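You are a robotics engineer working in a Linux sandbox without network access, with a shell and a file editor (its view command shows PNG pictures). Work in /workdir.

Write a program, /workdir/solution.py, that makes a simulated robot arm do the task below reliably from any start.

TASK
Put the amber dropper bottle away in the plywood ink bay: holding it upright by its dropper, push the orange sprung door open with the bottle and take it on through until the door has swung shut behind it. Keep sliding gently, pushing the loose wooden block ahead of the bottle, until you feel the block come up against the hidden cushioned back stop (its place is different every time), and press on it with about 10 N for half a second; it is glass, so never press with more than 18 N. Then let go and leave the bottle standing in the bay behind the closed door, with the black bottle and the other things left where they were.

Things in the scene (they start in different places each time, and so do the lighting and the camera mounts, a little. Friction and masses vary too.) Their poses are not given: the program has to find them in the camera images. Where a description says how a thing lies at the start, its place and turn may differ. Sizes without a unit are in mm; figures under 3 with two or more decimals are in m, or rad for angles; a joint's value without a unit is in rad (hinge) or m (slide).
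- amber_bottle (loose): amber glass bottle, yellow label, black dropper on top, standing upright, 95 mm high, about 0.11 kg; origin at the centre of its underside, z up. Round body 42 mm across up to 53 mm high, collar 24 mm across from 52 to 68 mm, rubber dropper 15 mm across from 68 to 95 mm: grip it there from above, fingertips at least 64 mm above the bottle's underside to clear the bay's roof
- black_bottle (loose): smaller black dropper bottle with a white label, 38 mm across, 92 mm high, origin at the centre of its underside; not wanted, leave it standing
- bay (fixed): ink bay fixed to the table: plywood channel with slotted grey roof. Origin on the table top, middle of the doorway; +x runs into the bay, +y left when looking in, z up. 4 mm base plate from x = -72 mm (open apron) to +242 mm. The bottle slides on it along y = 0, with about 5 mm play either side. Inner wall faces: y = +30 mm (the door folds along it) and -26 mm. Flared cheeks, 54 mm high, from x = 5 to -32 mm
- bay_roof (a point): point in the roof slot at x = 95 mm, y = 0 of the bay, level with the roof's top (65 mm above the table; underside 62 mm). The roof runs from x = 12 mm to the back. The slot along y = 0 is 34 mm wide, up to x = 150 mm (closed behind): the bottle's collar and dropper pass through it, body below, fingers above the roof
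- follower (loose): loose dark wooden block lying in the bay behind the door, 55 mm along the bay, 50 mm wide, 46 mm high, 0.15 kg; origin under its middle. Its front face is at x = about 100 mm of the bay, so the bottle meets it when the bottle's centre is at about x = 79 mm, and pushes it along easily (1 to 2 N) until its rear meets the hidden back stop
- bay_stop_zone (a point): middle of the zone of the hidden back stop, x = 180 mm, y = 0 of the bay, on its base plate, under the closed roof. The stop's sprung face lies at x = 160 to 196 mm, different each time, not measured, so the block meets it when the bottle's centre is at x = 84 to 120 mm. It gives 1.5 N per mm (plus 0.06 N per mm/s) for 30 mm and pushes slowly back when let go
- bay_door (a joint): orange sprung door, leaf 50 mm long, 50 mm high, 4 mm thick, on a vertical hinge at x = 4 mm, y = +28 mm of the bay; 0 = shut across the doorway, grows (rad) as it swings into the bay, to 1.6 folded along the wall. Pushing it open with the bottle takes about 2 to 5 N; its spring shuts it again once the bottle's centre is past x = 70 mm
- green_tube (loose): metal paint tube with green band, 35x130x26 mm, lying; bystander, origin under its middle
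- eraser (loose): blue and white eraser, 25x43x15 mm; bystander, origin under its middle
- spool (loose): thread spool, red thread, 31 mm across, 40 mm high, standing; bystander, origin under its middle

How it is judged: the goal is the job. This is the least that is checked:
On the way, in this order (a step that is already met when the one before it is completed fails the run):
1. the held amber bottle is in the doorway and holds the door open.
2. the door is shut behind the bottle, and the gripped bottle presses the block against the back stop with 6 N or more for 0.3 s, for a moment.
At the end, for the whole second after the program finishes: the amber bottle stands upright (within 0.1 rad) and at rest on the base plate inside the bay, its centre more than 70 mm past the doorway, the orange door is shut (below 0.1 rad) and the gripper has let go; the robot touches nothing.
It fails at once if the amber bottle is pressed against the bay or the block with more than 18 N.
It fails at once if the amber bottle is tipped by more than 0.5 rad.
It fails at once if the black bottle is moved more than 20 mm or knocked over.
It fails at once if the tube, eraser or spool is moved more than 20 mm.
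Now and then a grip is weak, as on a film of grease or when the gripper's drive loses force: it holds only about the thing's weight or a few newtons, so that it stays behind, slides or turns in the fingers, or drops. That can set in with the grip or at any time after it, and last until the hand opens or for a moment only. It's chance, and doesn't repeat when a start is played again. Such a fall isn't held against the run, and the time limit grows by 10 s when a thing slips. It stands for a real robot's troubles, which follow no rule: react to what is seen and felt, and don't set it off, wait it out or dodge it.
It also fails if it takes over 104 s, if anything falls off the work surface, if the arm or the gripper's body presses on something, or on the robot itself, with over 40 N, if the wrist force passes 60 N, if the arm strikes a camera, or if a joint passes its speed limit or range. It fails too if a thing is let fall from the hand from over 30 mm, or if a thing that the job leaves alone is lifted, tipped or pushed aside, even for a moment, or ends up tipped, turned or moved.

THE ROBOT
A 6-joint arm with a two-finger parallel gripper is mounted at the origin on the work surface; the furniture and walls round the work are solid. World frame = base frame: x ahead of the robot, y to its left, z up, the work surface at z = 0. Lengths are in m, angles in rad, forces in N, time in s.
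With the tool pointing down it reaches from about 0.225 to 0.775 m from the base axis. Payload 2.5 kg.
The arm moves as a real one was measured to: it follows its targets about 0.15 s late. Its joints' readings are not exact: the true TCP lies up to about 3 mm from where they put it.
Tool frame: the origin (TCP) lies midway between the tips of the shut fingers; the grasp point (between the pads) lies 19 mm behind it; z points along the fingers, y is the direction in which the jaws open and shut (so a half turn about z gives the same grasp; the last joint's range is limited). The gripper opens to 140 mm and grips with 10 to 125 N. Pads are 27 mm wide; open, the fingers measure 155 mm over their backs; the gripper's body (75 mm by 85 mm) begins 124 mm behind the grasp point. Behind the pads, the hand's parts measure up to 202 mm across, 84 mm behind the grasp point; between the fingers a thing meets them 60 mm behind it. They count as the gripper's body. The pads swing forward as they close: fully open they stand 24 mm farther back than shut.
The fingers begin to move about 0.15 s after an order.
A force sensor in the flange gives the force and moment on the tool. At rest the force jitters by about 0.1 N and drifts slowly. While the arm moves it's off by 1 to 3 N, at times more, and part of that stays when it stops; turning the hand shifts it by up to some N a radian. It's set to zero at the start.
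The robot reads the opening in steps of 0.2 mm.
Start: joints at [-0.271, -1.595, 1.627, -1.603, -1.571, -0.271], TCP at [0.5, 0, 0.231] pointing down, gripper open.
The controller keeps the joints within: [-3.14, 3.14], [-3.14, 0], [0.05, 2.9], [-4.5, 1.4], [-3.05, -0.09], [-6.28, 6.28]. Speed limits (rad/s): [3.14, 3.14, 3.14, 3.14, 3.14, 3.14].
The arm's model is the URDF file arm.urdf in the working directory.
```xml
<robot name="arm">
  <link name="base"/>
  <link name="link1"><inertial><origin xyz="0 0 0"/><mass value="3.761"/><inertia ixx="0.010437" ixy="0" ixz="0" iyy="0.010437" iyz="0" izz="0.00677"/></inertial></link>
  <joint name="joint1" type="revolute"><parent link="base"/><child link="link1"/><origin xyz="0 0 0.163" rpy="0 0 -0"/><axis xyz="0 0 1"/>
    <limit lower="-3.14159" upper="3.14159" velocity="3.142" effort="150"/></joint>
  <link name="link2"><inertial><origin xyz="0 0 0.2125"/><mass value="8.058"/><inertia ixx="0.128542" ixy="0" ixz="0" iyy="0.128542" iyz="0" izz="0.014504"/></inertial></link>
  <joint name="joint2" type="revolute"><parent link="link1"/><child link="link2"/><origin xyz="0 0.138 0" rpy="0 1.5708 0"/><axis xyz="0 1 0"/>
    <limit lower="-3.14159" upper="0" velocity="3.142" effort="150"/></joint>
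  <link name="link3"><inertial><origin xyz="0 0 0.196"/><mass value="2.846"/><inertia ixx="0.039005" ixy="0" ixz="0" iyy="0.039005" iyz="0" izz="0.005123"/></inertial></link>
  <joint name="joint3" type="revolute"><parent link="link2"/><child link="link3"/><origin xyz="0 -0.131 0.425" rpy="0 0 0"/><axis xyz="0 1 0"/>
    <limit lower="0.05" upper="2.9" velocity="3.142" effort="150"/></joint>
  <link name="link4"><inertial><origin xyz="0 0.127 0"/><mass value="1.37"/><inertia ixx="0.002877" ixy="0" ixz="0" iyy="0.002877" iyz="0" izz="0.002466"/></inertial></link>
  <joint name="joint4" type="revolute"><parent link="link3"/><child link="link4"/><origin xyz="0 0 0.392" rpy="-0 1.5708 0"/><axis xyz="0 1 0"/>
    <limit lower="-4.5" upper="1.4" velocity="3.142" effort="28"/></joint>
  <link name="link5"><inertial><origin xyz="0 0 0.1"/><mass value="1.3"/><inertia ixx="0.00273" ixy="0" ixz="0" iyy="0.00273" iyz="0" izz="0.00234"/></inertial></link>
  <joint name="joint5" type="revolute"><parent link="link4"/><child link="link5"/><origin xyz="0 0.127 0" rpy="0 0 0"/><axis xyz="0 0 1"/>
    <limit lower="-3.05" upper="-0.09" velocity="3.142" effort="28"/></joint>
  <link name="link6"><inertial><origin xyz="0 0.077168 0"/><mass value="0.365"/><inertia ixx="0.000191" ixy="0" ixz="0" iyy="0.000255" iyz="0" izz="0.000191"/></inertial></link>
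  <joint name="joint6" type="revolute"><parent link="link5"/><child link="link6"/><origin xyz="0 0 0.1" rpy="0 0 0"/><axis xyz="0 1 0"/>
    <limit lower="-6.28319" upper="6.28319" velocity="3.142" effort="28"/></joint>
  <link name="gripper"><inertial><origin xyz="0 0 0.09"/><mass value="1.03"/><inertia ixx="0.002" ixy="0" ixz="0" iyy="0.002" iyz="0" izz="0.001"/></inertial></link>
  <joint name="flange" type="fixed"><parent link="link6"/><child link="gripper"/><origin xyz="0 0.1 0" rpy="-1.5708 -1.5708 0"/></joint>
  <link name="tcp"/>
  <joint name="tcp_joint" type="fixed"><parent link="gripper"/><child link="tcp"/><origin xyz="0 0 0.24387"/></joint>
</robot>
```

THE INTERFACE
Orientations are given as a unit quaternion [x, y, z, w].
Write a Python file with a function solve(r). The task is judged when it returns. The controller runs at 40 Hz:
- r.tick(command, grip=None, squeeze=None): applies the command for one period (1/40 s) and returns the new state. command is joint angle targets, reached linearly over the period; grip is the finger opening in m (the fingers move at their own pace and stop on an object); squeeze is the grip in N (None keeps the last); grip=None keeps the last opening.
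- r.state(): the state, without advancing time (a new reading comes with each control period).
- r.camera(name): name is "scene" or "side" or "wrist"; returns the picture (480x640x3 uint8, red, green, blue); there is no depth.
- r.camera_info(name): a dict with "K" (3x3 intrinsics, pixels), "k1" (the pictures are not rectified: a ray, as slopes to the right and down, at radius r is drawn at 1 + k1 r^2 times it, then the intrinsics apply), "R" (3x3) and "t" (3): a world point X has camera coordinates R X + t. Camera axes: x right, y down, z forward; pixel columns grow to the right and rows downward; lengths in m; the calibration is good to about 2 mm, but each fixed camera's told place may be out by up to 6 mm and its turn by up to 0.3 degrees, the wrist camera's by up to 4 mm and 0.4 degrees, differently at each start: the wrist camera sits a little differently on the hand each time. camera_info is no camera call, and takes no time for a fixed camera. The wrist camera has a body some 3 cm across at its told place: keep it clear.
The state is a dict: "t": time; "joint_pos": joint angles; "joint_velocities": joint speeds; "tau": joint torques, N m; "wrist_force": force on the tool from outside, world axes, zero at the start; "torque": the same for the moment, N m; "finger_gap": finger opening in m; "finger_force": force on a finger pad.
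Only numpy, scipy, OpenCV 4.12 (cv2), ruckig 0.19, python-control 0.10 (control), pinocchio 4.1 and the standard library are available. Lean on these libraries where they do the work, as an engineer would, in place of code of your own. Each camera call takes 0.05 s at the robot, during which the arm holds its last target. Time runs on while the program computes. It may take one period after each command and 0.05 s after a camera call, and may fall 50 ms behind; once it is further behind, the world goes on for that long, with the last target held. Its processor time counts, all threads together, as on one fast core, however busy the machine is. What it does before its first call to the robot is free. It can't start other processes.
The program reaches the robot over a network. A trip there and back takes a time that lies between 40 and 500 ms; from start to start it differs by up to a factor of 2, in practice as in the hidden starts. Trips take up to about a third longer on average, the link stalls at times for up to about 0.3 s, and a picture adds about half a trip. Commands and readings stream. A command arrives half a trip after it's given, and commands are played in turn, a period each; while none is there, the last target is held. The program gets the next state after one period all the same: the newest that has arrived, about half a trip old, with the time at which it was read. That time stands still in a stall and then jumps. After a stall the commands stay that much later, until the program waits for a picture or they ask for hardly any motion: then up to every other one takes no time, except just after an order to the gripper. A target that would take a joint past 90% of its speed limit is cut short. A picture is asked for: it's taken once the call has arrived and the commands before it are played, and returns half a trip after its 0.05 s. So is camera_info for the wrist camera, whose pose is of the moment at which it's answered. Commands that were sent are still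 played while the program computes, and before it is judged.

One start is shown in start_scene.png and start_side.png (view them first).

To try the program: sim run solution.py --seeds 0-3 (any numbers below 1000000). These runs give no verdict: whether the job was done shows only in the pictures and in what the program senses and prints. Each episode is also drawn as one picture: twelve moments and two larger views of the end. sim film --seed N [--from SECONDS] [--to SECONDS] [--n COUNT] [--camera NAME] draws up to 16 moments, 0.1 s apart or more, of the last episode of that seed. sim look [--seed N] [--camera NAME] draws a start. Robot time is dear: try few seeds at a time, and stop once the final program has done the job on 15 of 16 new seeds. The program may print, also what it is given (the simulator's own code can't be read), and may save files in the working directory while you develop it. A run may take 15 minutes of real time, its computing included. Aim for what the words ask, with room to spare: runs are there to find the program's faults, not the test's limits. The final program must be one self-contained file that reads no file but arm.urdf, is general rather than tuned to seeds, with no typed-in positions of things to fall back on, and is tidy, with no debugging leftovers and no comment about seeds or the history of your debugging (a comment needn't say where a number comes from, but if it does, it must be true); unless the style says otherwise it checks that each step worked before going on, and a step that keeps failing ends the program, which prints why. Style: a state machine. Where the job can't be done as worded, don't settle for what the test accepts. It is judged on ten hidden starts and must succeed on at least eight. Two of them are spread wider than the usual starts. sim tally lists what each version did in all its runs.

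View /workdir/start_scene.png

View /workdir/start_side.png

```bash
cd /workdir; ls -la; sim --help; nproc; python3 -V
```

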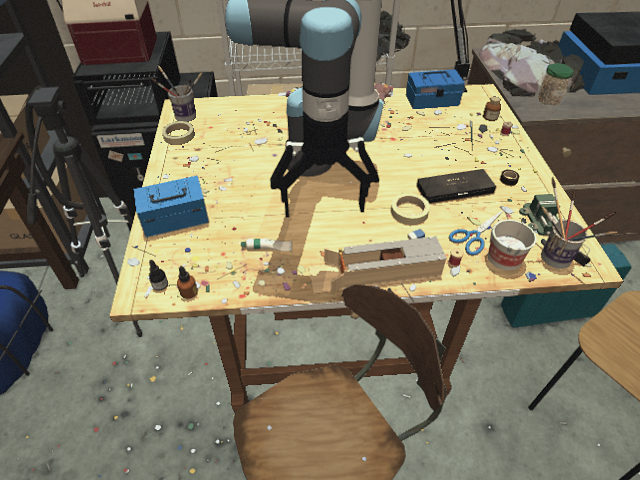

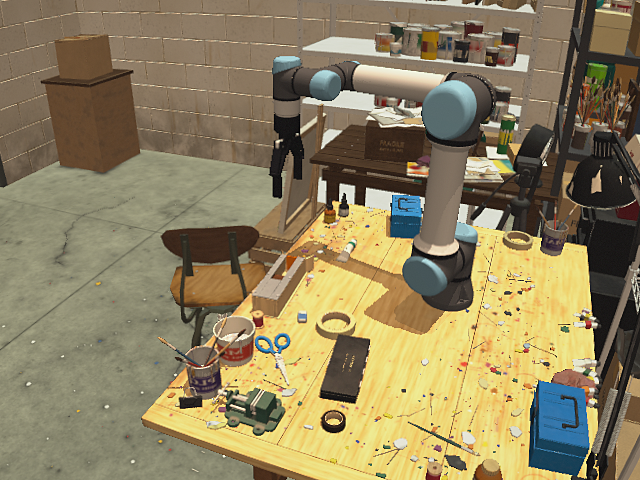

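```text
total 1016
drwxr-xr-x  3 agent agent   4096 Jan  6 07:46 .
drwxr-xr-x 23 root  root    4096 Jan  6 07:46 ..
-rw-r--r--  1 agent agent   2854 Jan  1  1970 arm.urdf
drwxr-xr-x  2 agent agent   4096 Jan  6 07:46 pics
-rw-r--r--  1 agent agent 500897 Jan  1  1970 start_scene.png
-rw-r--r--  1 agent agent 518207 Jan  1  1970 start_side.png
usage: sim [-h] {run,look,film,tally} ...

positional arguments:
  {run,look,film,tally}

options:
  -h, --help            show this help message and exit
4
Python 3.13.15
```

```bash
cd /workdir; for c in run look film tally; do sim $c --help; done; for s in 1 2 3 4 5 6; do sim look --seed $s --camera scene; done; sim look --seed 1 --camera wrist; ls pics; pip list 2>/dev/null
```

```text
usage: sim run [-h] [--seeds SEEDS] [--film] program

positional arguments:
  program

options:
  -h, --help     show this help message and exit
  --seeds SEEDS
  --film
usage: sim look [-h] [--seed SEED] [--camera CAMERA]

options:
  -h, --help       show this help message and exit
  --seed SEED
  --camera CAMERA
usage: sim film [-h] [--seed SEED] [--from START] [--to STOP] [--n N]
                [--camera CAMERA]

options:
  -h, --help       show this help message and exit
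  --seed SEED
  --from START
  --to STOP
  --n N
  --camera CAMERA
usage: sim tally [-h] [program]

positional arguments:
  program

options:
  -h, --help  show this help message and exit
picture: /workdir/pics/look_1.png
picture: /workdir/pics/look_2.png
picture: /workdir/pics/look_3.png
picture: /workdir/pics/look_4.png
picture: /workdir/pics/look_5.png
picture: /workdir/pics/look_6.png
picture: /workdir/pics/look_7.png
look_1.png
look_2.png
look_3.png
look_4.png
look_5.png
look_6.png
look_7.png
```

```bash
cd /workdir; for s in 7 8 9 10 11 12; do sim look --seed $s --camera scene; done; python3 -c "
import cv2,numpy as np
ims=[cv2.imread(f'pics/look_{i}.png') for i in [1,2,3,4,5,6,8,9,10,11,12,13]]
print([i.shape for i in ims])
ims=[i[60:340] for i in ims]
cv2.imwrite('m.png',np.vstack([np.hstack(ims[i:i+3]) for i in range(0,12,3)]))"
```

View /workdir/m.png

View /workdir/pics/look_7.png

```text
picture: /workdir/pics/look_8.png
picture: /workdir/pics/look_9.png
picture: /workdir/pics/look_10.png
picture: /workdir/pics/look_11.png
picture: /workdir/pics/look_12.png
picture: /workdir/pics/look_13.png
[(480, 640, 3), (480, 640, 3), (480, 640, 3), (480, 640, 3), (480, 640, 3), (480, 640, 3), (480, 640, 3), (480, 640, 3), (480, 640, 3), (480, 640, 3), (480, 640, 3), (480, 640, 3)]
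```

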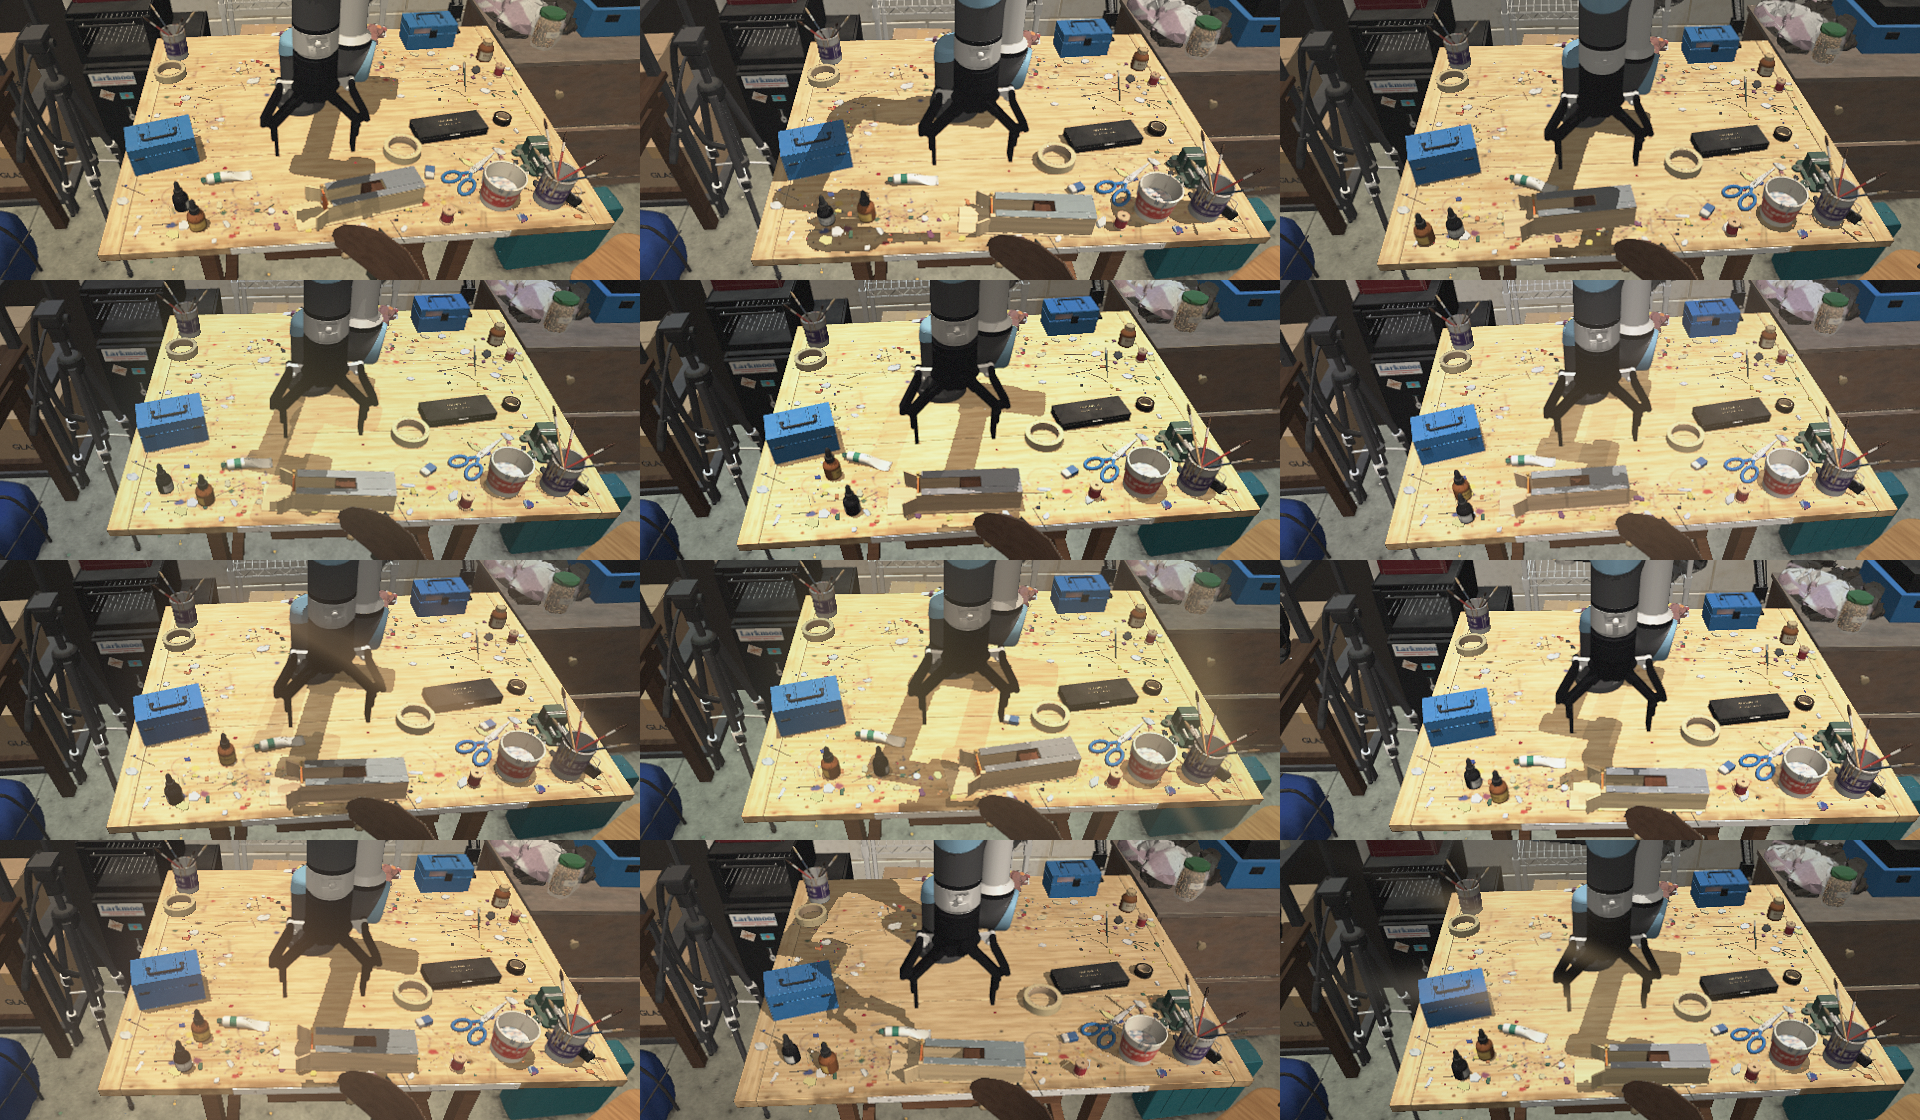

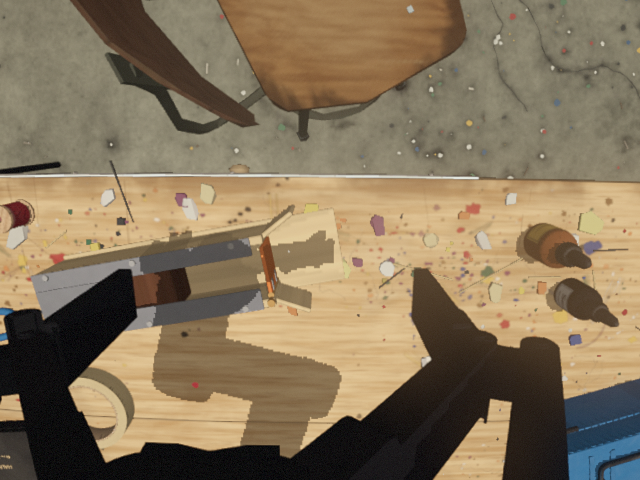

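```bash
cd /workdir; mkdir -p data; cat > probe.py <<'E'
import numpy as np, pinocchio as pin, pickle, time, os
from scipy.spatial.transform import Rotation as Rot
np.set_printoptions(precision=4,suppress=True)
m=pin.buildModelFromUrdf('arm.urdf'); d=m.createData(); fid=m.getFrameId('tcp')
def fk(q):
    pin.framesForwardKinematics(m,d,np.array(q)); return d.oMf[fid].copy()
def ik(p,R,q):
    q=np.array(q)
    for i in range(30):
        T=fk(q); e=np.r_[p-T.translation,pin.log3(R@T.rotation.T)]
        if np.abs(e).max()<1e-7:break
        q=q+np.linalg.solve(pin.computeFrameJacobian(m,d,q,fid,pin.LOCAL_WORLD_ALIGNED),e)
    return q
def solve(r):
    s=r.state(); print(s); q=np.array(s['joint_pos']); T=fk(q); print(T)
    out=[]
    def snap(n):
        t=r.state()['t'];im=r.camera(n); ci=r.camera_info(n); s=r.state(); out.append((n,im,ci,s)); print(n,t,s['t']); return ci
    for n in ['scene','side','wrist']:
        ci=snap(n); R=np.array(ci['R']); c=-R.T@np.array(ci['t']); print(ci,c)
    print('cam in tool',T.rotation.T@(c-T.translation),T.rotation.T@R.T)
    R0=T.rotation
    for p,g in [((.5,-.12,.28),.14),((.5,.08,.16),.14),((.52,-.25,.16),.14),((.52,-.25,.16),.036),((.52,.0,.16),.0)]:
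        q1=ik(np.array(p),R0,q)
        for i in range(1,61):
            u=i/60; s=r.tick(q+(q1-q)*(10*u**3-15*u**4+6*u**5),grip=g)
        q=q1
        for i in range(25): s=r.tick(q)
        print(p,fk(s['joint_pos']).translation,s['wrist_force'],s['finger_gap'])
        snap('wrist')
    pickle.dump(out,open('data/p%d.pkl'%len(os.listdir('data')),'wb'))
E
sim run probe.py --seeds 7-8; ls data
```

```text
seed 7: ran (16.47 s)
  peaks (forces smoothed over 0.04 s; joint_speed as a share of its limit): {'wrist_N': 1.17, 'joint_speed': 0.22}
  printed:
    {'t': 0.0, 'joint_pos': array([-0.2713, -1.5945,  1.6272, -1.6035, -1.5708, -0.2713]), 'joint_velocities': array([-0.0006,  0.0001,  0.    ,  0.0004,  0.0012, -0.001 ]), 'tau': array([  0.0081, -22.6409, -23.7298,  -2.6286,  -0.0121,  -0.0182]), 'wrist_force': array([0., 0., 0.]), 'torque': array([ 0.0112, -0.0039, -0.0104]), 'finger_force': 0.0, 'finger_gap': 0.140086}
      R =
               1  3.67314e-06  7.03784e-06
     3.67321e-06           -1 -9.44356e-06
      7.0378e-06  9.44359e-06           -1
      p =     0.500016 -2.47328e-06     0.231189
    
    scene 0.0 0.2917
    {'K': array([[484.0733,   0.    , 310.039 ],
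           [  0.    , 484.0733, 243.0866],
           [  0.    ,   0.    ,   1.    ]]), 'k1': -0.033520566515970136, 'R': array([[ 0.07  ,  0.9975, -0.0076],
           [ 0.7148, -0.0555, -0.6971],
           [-0.6958,  0.0434, -0.717 ]]), 't': array([-0.0014, -0.2216,  1.4565])} [ 1.1719 -0.0741  0.8897]
    side 0.2917 0.6917
    {'K': array([[554.9371,   0.    , 322.7332],
           [  0.    , 554.9371, 247.1517],
           [  0.    ,   0.    ,   1.    ]]), 'k1': -0.1446610630255986, 'R': array([[-0.9256, -0.3779,  0.0192],
           [-0.197 ,  0.4378, -0.8772],
           [ 0.3231, -0.8158, -0.4797]]), 't': array([0.3478, 0.1503, 1.563 ])} [-0.1535  1.3407  0.8748]
    wrist 0.6917 1.4167
    {'K': array([[425.6194,   0.    , 322.4465],
           [  0.    , 425.6194, 232.8613],
           [  0.    ,   0.    ,   1.    ]]), 'k1': -0.08893488704842205, 'R': array([[-0.0005, -1.    ,  0.0001],
           [-0.9737,  0.0005,  0.2277],
           [-0.2277, -0.    , -0.9737]]), 't': array([-0.0212,  0.4571,  0.5732])} [ 0.5756 -0.0214  0.4541]
    cam in tool [ 0.0756  0.0214 -0.2229] [[-0.0005 -0.9737 -0.2277]
     [ 1.     -0.0005  0.    ]
     [-0.0001 -0.2277  0.9737]]
    (0.5, -0.12, 0.28) [ 0.5  -0.12  0.28] [ 0.0619 -0.0743 -0.0916] 0.140086
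    wrist 3.55 4.1
    (0.5, 0.08, 0.16) [0.5  0.08 0.16] [-0.3233 -0.1162  0.3046] 0.140086
    wrist 6.2333 6.8083
    (0.52, -0.25, 0.16) [ 0.52 -0.25  0.16] [-0.1688  0.1693 -0.1056] 0.140086
    wrist 8.9417 9.5417
    (0.52, -0.25, 0.16) [ 0.52 -0.25  0.16] [ 0.1167  0.2448 -0.0718] 0.035955999999999995
    wrist 11.6583 12.3
    (0.52, 0.0, 0.16) [ 0.52 -0.    0.16] [-0.124  -0.5944  0.1369] 0.0
    wrist 14.475 15.0583
seed 8: ran (15.45 s)
  peaks (forces smoothed over 0.04 s; joint_speed as a share of its limit): {'wrist_N': 1.17, 'joint_speed': 0.22}
  printed:
    {'t': 0.0, 'joint_pos': array([-0.2713, -1.5945,  1.6272, -1.6035, -1.5708, -0.2713]), 'joint_velocities': array([-0.0005,  0.0005,  0.    ,  0.0003,  0.0001,  0.0002]), 'tau': array([  0.0061, -22.6663, -23.7407,  -2.629 ,  -0.0154,  -0.0046]), 'wrist_force': array([0., 0., 0.]), 'torque': array([-0.0107,  0.0037,  0.0023]), 'finger_force': 0.0, 'finger_gap': 0.140086}
      R =
               1 -8.32681e-06 -1.30747e-06
     -8.3268e-06           -1  5.33338e-06
    -1.30751e-06 -5.33337e-06           -1
      p =    0.500009 9.89211e-06    0.231197
    
    scene 0.0 0.2417
    {'K': array([[484.0733,   0.    , 310.039 ],
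           [  0.    , 484.0733, 243.0866],
           [  0.    ,   0.    ,   1.    ]]), 'k1': -0.033520566515970136, 'R': array([[ 0.0483,  0.9988,  0.009 ],
           [ 0.7379, -0.0297, -0.6743],
           [-0.6732,  0.0392, -0.7384]]), 't': array([-0.0036, -0.2503,  1.4648])} [ 1.1709 -0.0613  0.9129]
    side 0.2417 0.5667
    {'K': array([[554.9371,   0.    , 322.7332],
           [  0.    , 554.9371, 247.1517],
           [  0.    ,   0.    ,   1.    ]]), 'k1': -0.1446610630255986, 'R': array([[-0.9373, -0.3482, -0.0133],
           [-0.1599,  0.4637, -0.8714],
           [ 0.3097, -0.8147, -0.4903]]), 't': array([0.3695, 0.1276, 1.5937])} [-0.1268  1.3678  0.8976]
    wrist 0.5667 0.9917
    {'K': array([[425.6194,   0.    , 322.4465],
           [  0.    , 425.6194, 232.8613],
           [  0.    ,   0.    ,   1.    ]]), 'k1': -0.08893488704842205, 'R': array([[-0.0005, -1.    ,  0.0001],
           [-0.9737,  0.0005,  0.2277],
           [-0.2277, -0.    , -0.9737]]), 't': array([-0.0212,  0.4571,  0.5732])} [ 0.5756 -0.0214  0.4541]
    cam in tool [ 0.0756  0.0214 -0.2229] [[-0.0004 -0.9737 -0.2277]
     [ 1.     -0.0005  0.    ]
     [-0.0001 -0.2277  0.9737]]
    (0.5, -0.12, 0.28) [ 0.5    -0.1199  0.28  ] [ 0.2186  0.3481 -0.4958] 0.140086
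    wrist 3.1083 3.5667
    (0.5, 0.08, 0.16) [0.5  0.08 0.16] [0.4623 0.1923 0.3424] 0.140086
    wrist 5.6917 6.1583
    (0.52, -0.25, 0.16) [ 0.52 -0.25  0.16] [ 0.0764  0.2521 -0.0627] 0.140086
    wrist 8.275 8.7667
    (0.52, -0.25, 0.16) [ 0.52 -0.25  0.16] [ 0.2978  0.3014 -0.0609] 0.035955999999999995
    wrist 10.9 11.4917
    (0.52, 0.0, 0.16) [ 0.52 -0.    0.16] [ 0.2492  0.1949 -0.0476] 0.0
    wrist 13.575 14.075
seed 7 drawn, picture: /workdir/pics/film_2_7.png
seed 8 drawn, picture: /workdir/pics/film_2_8.png
2 run
p0.pkl
p1.pkl
```

```bash
cd /workdir; python3 -c "
import cv2,numpy as np,pickle
for k in (0,1):
  o=pickle.load(open(f'data/p{k}.pkl','rb'))
  ims=[x[1][...,::-1] for x in o[2:]]
  cv2.imwrite(f'm{k}.png',np.vstack([np.hstack(ims[i:i+3]) for i in (0,3)]))"
```

View /workdir/m0.png

View /workdir/m1.png

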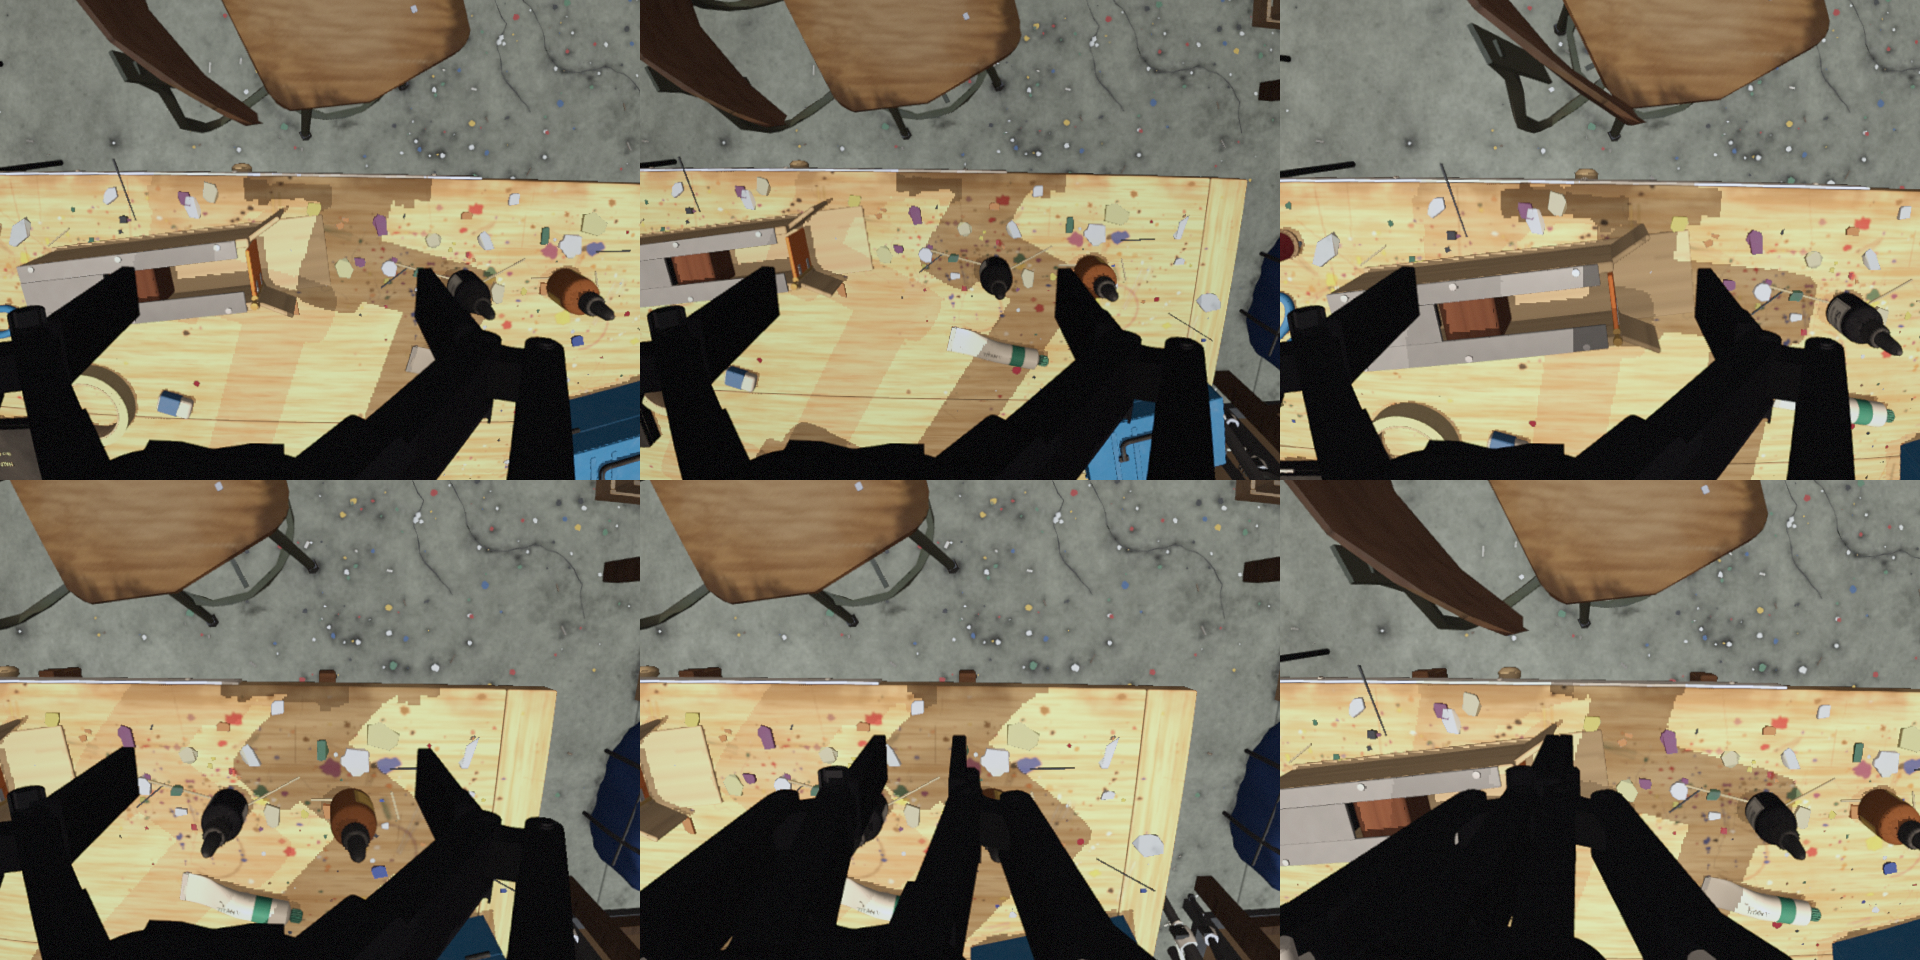

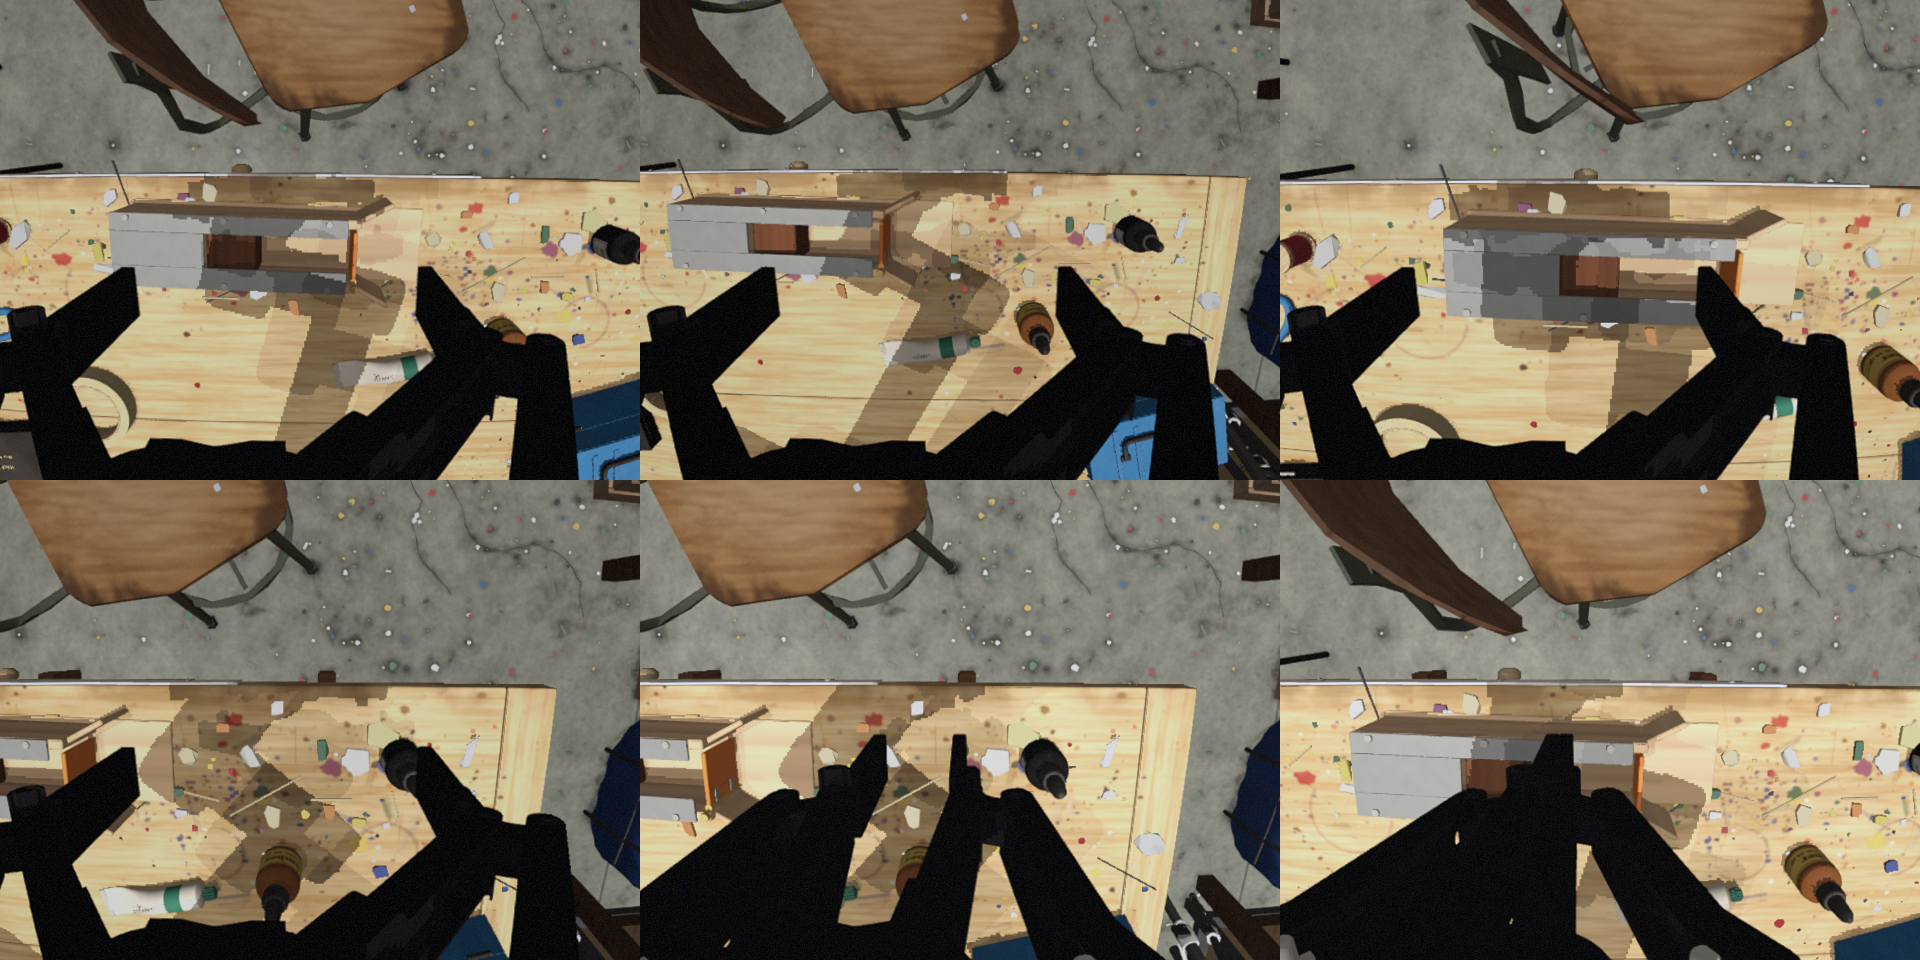

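```bash
cd /workdir; cat > vt.py <<'E'
import cv2,numpy as np,pickle
def proj(ci,X):
    c=X@np.array(ci['R']).T+ci['t']; u=c[...,:2]/c[...,2:]; u=u*(1+ci['k1']*(u**2).sum(-1,keepdims=True)); K=ci['K']
    return u*K[0,0]+K[:2,2]
def ortho(im,ci,z,x0,x1,y0,y1,res):
    X,Y=np.meshgrid(np.arange(x0,x1,res),np.arange(y0,y1,res),indexing='ij')
    p=proj(ci,np.stack([X,Y,X*0+z],-1)).astype('f4'); return cv2.remap(im,p[...,0],p[...,1],cv2.INTER_CUBIC)
E
python3 -c "
from vt import *
o=pickle.load(open('data/p1.pkl','rb'))
a=[]
for i in (3,4):
  e=ortho(o[i][1],o[i][2],.065,.47,.62,-.12,.28,.00033333); a.append(e)
f=a[0].astype(float); g=np.clip((f[...,2]+3)/(f[...,0]+3)*200,0,255).astype('u1'); a.append(np.dstack([g]*3))
cv2.imwrite('m.png',np.vstack(a)[...,::-1])
b=[]
for k in (0,1):
  o=pickle.load(open(f'data/p{k}.pkl','rb'))
  b.append(np.hstack([cv2.resize(x,None,fx=5,fy=5,interpolation=cv2.INTER_NEAREST) for x in (o[5][1][245:335,90:170],o[5][1][245:335,390:470],o[6][1][245:335,215:345],o[7][1][245:335,240:310])]))
cv2.imwrite('m1.png',np.vstack(b)[...,::-1])
from probe import fk
for i,g,z in ((5,.07,-.024),(6,.018,-.001),(7,0,0)):
  T=fk(o[i][3]['joint_pos'])
  print(proj(o[i][2],np.array([T.act(np.array([.0135,s*g,z])) for s in (1,-1)])))
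"
```

View /workdir/m.png

View /workdir/m1.png

```text
[[421.4111 263.7529]
 [138.5285 263.5022]]
[[316.1204 251.2523]
 [249.7644 251.2372]]
[[283.0471 250.7414]
 [283.0471 250.7414]]
```

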